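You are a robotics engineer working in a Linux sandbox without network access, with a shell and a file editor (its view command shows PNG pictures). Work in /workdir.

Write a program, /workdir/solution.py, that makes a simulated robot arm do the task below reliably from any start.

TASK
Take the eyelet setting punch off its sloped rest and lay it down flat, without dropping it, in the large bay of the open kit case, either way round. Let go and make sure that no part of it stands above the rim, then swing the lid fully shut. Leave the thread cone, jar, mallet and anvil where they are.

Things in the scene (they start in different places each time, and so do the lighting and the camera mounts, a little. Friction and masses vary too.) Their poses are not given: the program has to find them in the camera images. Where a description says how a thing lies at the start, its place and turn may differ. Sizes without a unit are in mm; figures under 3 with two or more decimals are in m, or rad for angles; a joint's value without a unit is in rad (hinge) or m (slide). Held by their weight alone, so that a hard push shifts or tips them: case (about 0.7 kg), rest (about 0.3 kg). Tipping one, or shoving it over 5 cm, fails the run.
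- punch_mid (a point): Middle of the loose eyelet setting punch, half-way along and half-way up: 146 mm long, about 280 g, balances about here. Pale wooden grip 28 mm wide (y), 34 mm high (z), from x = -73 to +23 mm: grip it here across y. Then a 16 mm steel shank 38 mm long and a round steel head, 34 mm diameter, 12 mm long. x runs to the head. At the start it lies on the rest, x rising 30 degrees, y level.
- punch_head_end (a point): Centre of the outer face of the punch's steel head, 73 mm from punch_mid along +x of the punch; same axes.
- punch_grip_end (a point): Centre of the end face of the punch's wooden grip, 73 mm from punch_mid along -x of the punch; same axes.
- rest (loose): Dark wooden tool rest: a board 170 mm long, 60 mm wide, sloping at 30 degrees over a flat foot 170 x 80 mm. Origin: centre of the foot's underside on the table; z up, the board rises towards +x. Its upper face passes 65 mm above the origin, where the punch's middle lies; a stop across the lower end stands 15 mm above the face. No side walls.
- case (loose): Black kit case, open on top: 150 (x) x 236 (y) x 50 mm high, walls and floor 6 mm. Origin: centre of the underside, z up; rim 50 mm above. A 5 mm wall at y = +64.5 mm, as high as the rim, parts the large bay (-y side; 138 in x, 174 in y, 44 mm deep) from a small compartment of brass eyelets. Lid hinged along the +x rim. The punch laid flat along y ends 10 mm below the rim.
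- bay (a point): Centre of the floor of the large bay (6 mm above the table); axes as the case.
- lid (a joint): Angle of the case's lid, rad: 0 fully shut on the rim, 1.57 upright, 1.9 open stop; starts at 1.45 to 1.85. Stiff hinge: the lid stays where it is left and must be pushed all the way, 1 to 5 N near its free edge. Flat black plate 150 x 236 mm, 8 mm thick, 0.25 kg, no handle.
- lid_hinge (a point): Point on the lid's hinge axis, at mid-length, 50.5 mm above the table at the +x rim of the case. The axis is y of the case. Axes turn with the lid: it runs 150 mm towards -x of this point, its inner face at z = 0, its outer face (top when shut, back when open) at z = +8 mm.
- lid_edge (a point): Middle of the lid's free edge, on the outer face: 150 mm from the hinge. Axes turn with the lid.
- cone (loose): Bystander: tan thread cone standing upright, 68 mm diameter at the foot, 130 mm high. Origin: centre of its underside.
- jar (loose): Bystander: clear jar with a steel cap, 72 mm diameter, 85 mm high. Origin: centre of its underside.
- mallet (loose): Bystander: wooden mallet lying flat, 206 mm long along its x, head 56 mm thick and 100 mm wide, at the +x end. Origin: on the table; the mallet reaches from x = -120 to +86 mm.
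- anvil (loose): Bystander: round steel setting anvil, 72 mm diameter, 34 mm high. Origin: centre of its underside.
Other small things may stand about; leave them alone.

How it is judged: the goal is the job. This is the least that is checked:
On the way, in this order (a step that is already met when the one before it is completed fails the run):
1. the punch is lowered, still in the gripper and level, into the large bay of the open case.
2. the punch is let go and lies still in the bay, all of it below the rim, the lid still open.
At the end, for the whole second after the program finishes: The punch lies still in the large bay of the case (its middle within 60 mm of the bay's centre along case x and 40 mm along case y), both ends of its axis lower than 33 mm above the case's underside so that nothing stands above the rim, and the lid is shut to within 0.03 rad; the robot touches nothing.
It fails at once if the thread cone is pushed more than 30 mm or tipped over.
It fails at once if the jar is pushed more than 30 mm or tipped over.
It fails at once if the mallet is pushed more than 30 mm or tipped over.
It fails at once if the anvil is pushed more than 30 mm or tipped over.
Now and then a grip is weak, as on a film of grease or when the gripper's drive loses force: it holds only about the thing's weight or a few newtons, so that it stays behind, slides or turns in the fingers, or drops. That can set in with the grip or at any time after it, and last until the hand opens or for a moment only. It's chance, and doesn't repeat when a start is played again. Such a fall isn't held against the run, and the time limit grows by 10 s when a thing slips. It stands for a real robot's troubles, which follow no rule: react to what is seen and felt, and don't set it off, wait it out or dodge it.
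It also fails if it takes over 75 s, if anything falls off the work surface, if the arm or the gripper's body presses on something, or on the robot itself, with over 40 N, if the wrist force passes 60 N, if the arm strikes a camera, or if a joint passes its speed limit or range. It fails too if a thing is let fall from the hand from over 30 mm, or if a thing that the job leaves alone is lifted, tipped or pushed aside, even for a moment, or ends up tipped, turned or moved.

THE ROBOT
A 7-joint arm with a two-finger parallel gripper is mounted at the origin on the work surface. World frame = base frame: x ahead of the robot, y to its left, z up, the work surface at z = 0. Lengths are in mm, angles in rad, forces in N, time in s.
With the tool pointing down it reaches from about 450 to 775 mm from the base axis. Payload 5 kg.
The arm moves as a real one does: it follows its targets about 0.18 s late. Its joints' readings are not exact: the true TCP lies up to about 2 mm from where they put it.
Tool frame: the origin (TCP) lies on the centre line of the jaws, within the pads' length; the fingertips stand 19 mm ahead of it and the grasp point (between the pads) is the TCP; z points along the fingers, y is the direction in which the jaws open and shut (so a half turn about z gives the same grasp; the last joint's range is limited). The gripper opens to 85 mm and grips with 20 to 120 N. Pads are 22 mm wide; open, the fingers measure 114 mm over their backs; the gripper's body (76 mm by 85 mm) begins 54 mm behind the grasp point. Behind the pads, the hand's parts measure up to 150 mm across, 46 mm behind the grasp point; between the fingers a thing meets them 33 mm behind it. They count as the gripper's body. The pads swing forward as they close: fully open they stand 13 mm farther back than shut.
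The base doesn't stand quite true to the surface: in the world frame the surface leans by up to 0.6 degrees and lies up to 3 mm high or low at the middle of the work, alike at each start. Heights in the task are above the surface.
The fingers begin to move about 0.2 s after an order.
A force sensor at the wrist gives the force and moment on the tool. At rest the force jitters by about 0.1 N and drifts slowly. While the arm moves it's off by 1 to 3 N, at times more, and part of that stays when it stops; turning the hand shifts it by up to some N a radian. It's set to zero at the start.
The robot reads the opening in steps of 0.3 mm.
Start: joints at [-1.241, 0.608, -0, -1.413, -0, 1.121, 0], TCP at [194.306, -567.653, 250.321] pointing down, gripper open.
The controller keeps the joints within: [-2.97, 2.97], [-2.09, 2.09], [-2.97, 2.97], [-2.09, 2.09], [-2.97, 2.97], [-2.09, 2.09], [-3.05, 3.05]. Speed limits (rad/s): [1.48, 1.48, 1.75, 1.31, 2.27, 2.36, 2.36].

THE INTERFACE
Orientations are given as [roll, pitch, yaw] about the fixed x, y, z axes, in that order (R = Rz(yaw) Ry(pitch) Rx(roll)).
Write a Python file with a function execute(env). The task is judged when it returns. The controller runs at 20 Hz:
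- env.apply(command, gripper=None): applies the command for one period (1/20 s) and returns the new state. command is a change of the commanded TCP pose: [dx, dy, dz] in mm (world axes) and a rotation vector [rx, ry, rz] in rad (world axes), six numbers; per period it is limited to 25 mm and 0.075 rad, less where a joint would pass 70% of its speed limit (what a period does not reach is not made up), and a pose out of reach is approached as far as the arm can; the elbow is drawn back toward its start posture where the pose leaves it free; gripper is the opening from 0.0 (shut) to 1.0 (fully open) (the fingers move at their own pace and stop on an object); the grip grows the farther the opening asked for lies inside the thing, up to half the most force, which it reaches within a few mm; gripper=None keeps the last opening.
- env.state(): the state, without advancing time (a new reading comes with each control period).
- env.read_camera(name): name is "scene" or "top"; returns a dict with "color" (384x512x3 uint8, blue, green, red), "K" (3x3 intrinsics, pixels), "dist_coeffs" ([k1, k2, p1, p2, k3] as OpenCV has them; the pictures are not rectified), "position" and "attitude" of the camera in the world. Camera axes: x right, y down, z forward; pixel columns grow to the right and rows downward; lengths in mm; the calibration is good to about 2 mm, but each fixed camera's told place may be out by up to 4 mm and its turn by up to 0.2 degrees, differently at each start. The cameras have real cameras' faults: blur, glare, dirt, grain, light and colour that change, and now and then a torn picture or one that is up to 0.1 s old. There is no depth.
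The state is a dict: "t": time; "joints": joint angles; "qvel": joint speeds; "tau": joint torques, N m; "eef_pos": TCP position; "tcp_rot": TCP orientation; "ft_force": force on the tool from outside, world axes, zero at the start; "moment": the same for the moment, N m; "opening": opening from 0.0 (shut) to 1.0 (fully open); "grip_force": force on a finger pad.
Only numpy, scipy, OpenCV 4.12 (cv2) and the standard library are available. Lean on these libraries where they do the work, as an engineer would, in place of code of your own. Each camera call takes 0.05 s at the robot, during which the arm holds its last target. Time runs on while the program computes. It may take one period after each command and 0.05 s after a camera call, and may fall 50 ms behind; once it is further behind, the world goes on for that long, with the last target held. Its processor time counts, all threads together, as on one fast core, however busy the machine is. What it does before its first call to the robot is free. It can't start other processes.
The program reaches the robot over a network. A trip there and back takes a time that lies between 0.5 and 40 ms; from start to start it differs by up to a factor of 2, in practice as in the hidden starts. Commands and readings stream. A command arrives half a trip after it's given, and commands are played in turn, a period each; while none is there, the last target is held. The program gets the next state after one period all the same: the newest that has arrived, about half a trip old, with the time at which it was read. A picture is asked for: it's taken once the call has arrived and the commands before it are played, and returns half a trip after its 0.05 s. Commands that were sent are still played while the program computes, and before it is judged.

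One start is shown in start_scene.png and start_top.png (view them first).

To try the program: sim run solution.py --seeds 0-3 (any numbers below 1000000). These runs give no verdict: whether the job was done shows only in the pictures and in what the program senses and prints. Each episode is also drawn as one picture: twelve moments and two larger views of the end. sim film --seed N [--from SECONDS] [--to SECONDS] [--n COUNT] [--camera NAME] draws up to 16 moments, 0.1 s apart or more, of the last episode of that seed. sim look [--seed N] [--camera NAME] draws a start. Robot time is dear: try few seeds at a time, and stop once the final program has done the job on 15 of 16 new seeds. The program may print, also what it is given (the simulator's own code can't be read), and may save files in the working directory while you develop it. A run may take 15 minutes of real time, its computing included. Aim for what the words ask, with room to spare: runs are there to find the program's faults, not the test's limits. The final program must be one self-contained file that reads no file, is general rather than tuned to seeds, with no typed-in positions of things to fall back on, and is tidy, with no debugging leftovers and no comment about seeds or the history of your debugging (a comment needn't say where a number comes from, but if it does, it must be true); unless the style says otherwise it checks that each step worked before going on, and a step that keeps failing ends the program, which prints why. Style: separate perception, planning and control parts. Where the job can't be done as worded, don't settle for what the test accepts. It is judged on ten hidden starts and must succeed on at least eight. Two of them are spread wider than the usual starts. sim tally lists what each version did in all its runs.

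View /workdir/start_scene.png

View /workdir/start_top.png

```bash
cd /workdir; ls -la; sim --help; sim run --help; sim look --help; sim film --help; nproc; python3 -c "import cv2,scipy,numpy;print(cv2.__version__,scipy.__version__,numpy.__version__)"
```

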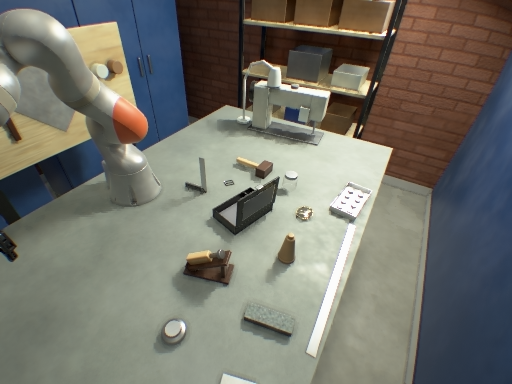

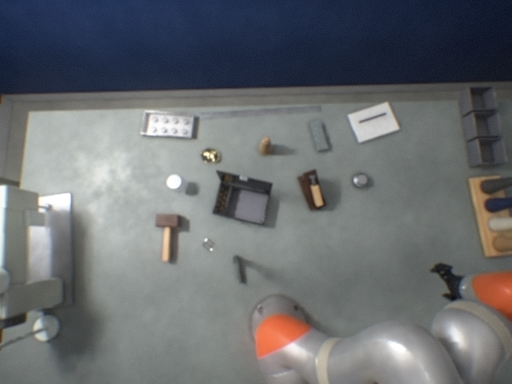

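```text
total 492
drwxr-xr-x  3 agent agent   4096 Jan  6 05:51 .
drwxr-xr-x 23 root  root    4096 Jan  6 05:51 ..
drwxr-xr-x  2 agent agent   4096 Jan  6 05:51 pics
-rw-r--r--  1 agent agent 234312 Jan  1  1970 start_scene.png
-rw-r--r--  1 agent agent 251392 Jan  1  1970 start_top.png
usage: sim [-h] {run,look,film,tally} ...

positional arguments:
  {run,look,film,tally}

options:
  -h, --help            show this help message and exit
usage: sim run [-h] [--seeds SEEDS] [--film] program

positional arguments:
  program

options:
  -h, --help     show this help message and exit
  --seeds SEEDS
  --film
usage: sim look [-h] [--seed SEED] [--camera CAMERA]

options:
  -h, --help       show this help message and exit
  --seed SEED
  --camera CAMERA
usage: sim film [-h] [--seed SEED] [--from START] [--to STOP] [--n N]
                [--camera CAMERA]

options:
  -h, --help       show this help message and exit
  --seed SEED
  --from START
  --to STOP
  --n N
  --camera CAMERA
4
4.12.0 1.16.1 2.3.5
```

```bash
cd /workdir; mkdir -p data; cat > grab.py <<'E'
import numpy as np, pickle, time, os, glob
def execute(env):
    s=env.state(); print(s)
    out={'state':s,'scene':[],'top':[]}
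    for i in range(5):
        for c in ('scene','top'):
            out[c].append(env.read_camera(c))
    for c in ('scene','top'):
        print({k:v for k,v in out[c][0].items() if k!='color'})
    n=len(glob.glob('/workdir/data/g*.pkl'))
    pickle.dump(out,open('/workdir/data/g%02d.pkl'%n,'wb'))
    print(n, env.state()['t'])
E
time sim run grab.py --seeds 0-1; ls data pics; sim tally; sim look --seed 2; sim look --seed 2 --camera top
```

```text
seed 0: ran (1.93 s)
  peaks (forces smoothed over 0.04 s; joint_speed as a share of its limit): {'wrist_N': 0.02, 'joint_speed': 0.0}
  printed:
    {'t': 0.0, 'joints': array([-1.24100369e+00,  6.07798133e-01,  7.19975077e-06, -1.41319826e+00,
           -2.66926849e-08,  1.12058953e+00,  7.01021863e-06]), 'qvel': array([-0.00280879, -0.00134195, -0.00255089, -0.00028362,  0.00139283,
            0.00499564,  0.00031819]), 'tau': array([ 1.40704836e-01, -5.84498416e+01, -4.27692683e-01,  2.38173079e+01,
           -6.39406195e-01,  1.99418960e-02,  1.56784233e-02]), 'eef_pos': array([ 194.30918274, -567.65653476,  250.322843  ]), 'tcp_rot': array([-3.14158857e+00, -6.73182311e-06, -1.24100478e+00]), 'ft_force': array([0., 0., 0.]), 'moment': array([-0.00141999, -0.0009185 , -0.0021359 ]), 'grip_force': 0.0, 'opening': 0.9985128805620607}
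    {'K': array([[260.304,   0.   , 240.532],
           [  0.   , 259.232, 197.212],
           [  0.   ,   0.   ,   1.   ]]), 'dist_coeffs': array([ 0.023, -0.038,  0.   ,  0.   ,  0.   ]), 'position': array([ 955.17215075, -595.90408428,  822.5069453 ]), 'attitude': array([-2.29017198e+00,  5.97922741e-04,  5.62553277e-01])}
    {'K': array([[279.46666667,   0.        , 258.61466667],
           [  0.        , 279.46666667, 194.7       ],
           [  0.        ,   0.        ,   1.        ]]), 'dist_coeffs': array([0., 0., 0., 0., 0.]), 'position': array([ 344.77935661,   85.67542502, 1275.25717501]), 'attitude': array([-2.97282407, -0.00940723, -1.55843846])}
    0 0.625
seed 1: ran (1.9 s)
  peaks (forces smoothed over 0.04 s; joint_speed as a share of its limit): {'wrist_N': 0.02, 'joint_speed': 0.0}
  printed:
    {'t': 0.0, 'joints': array([-1.24099922e+00,  6.07802235e-01,  9.58875031e-07, -1.41320271e+00,
            1.23745818e-06,  1.12060137e+00, -1.83507412e-06]), 'qvel': array([-0.00238816, -0.0002737 ,  0.00293703,  0.0022048 ,  0.0017539 ,
            0.00281224,  0.00114228]), 'tau': array([ 1.42991252e-01, -5.84328285e+01, -4.19513864e-01,  2.38375601e+01,
           -6.24251138e-01,  2.64761198e-02,  1.54120438e-02]), 'eef_pos': array([ 194.30687083, -567.65120292,  250.31877811]), 'tcp_rot': array([-3.14159099e+00,  1.36605732e-05, -1.24099713e+00]), 'ft_force': array([0., 0., 0.]), 'moment': array([ 0.00210772, -0.00482237,  0.00142675]), 'grip_force': 0.0, 'opening': 0.9985128805620607}
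    {'K': array([[260.304,   0.   , 240.532],
           [  0.   , 259.232, 197.212],
           [  0.   ,   0.   ,   1.   ]]), 'dist_coeffs': array([ 0.023, -0.038,  0.   ,  0.   ,  0.   ]), 'position': array([ 938.4573904 , -575.72043884,  824.68147594]), 'attitude': array([-2.323371  ,  0.01874438,  0.51812211])}
    {'K': array([[279.46666667,   0.        , 258.61466667],
           [  0.        , 279.46666667, 194.7       ],
           [  0.        ,   0.        ,   1.        ]]), 'dist_coeffs': array([0., 0., 0., 0., 0.]), 'position': array([ 346.61520258,  105.45135691, 1258.55983098]), 'attitude': array([-2.968176  , -0.0367596 , -1.55672764])}
    1 0.6
2 run
data:
g00.pkl
g01.pkl

pics:
version 1, grab.py: 2 runs, on seeds 0-1; peak wrist force 0 N, highest fall 0 mm, largest shift of a thing to be left alone 0 mm
The program as it stands hasn't run.
picture: /workdir/pics/look_1.png
picture: /workdir/pics/look_2.png

real	0m16.641s
user	0m0.054s
sys	0m0.016s
```

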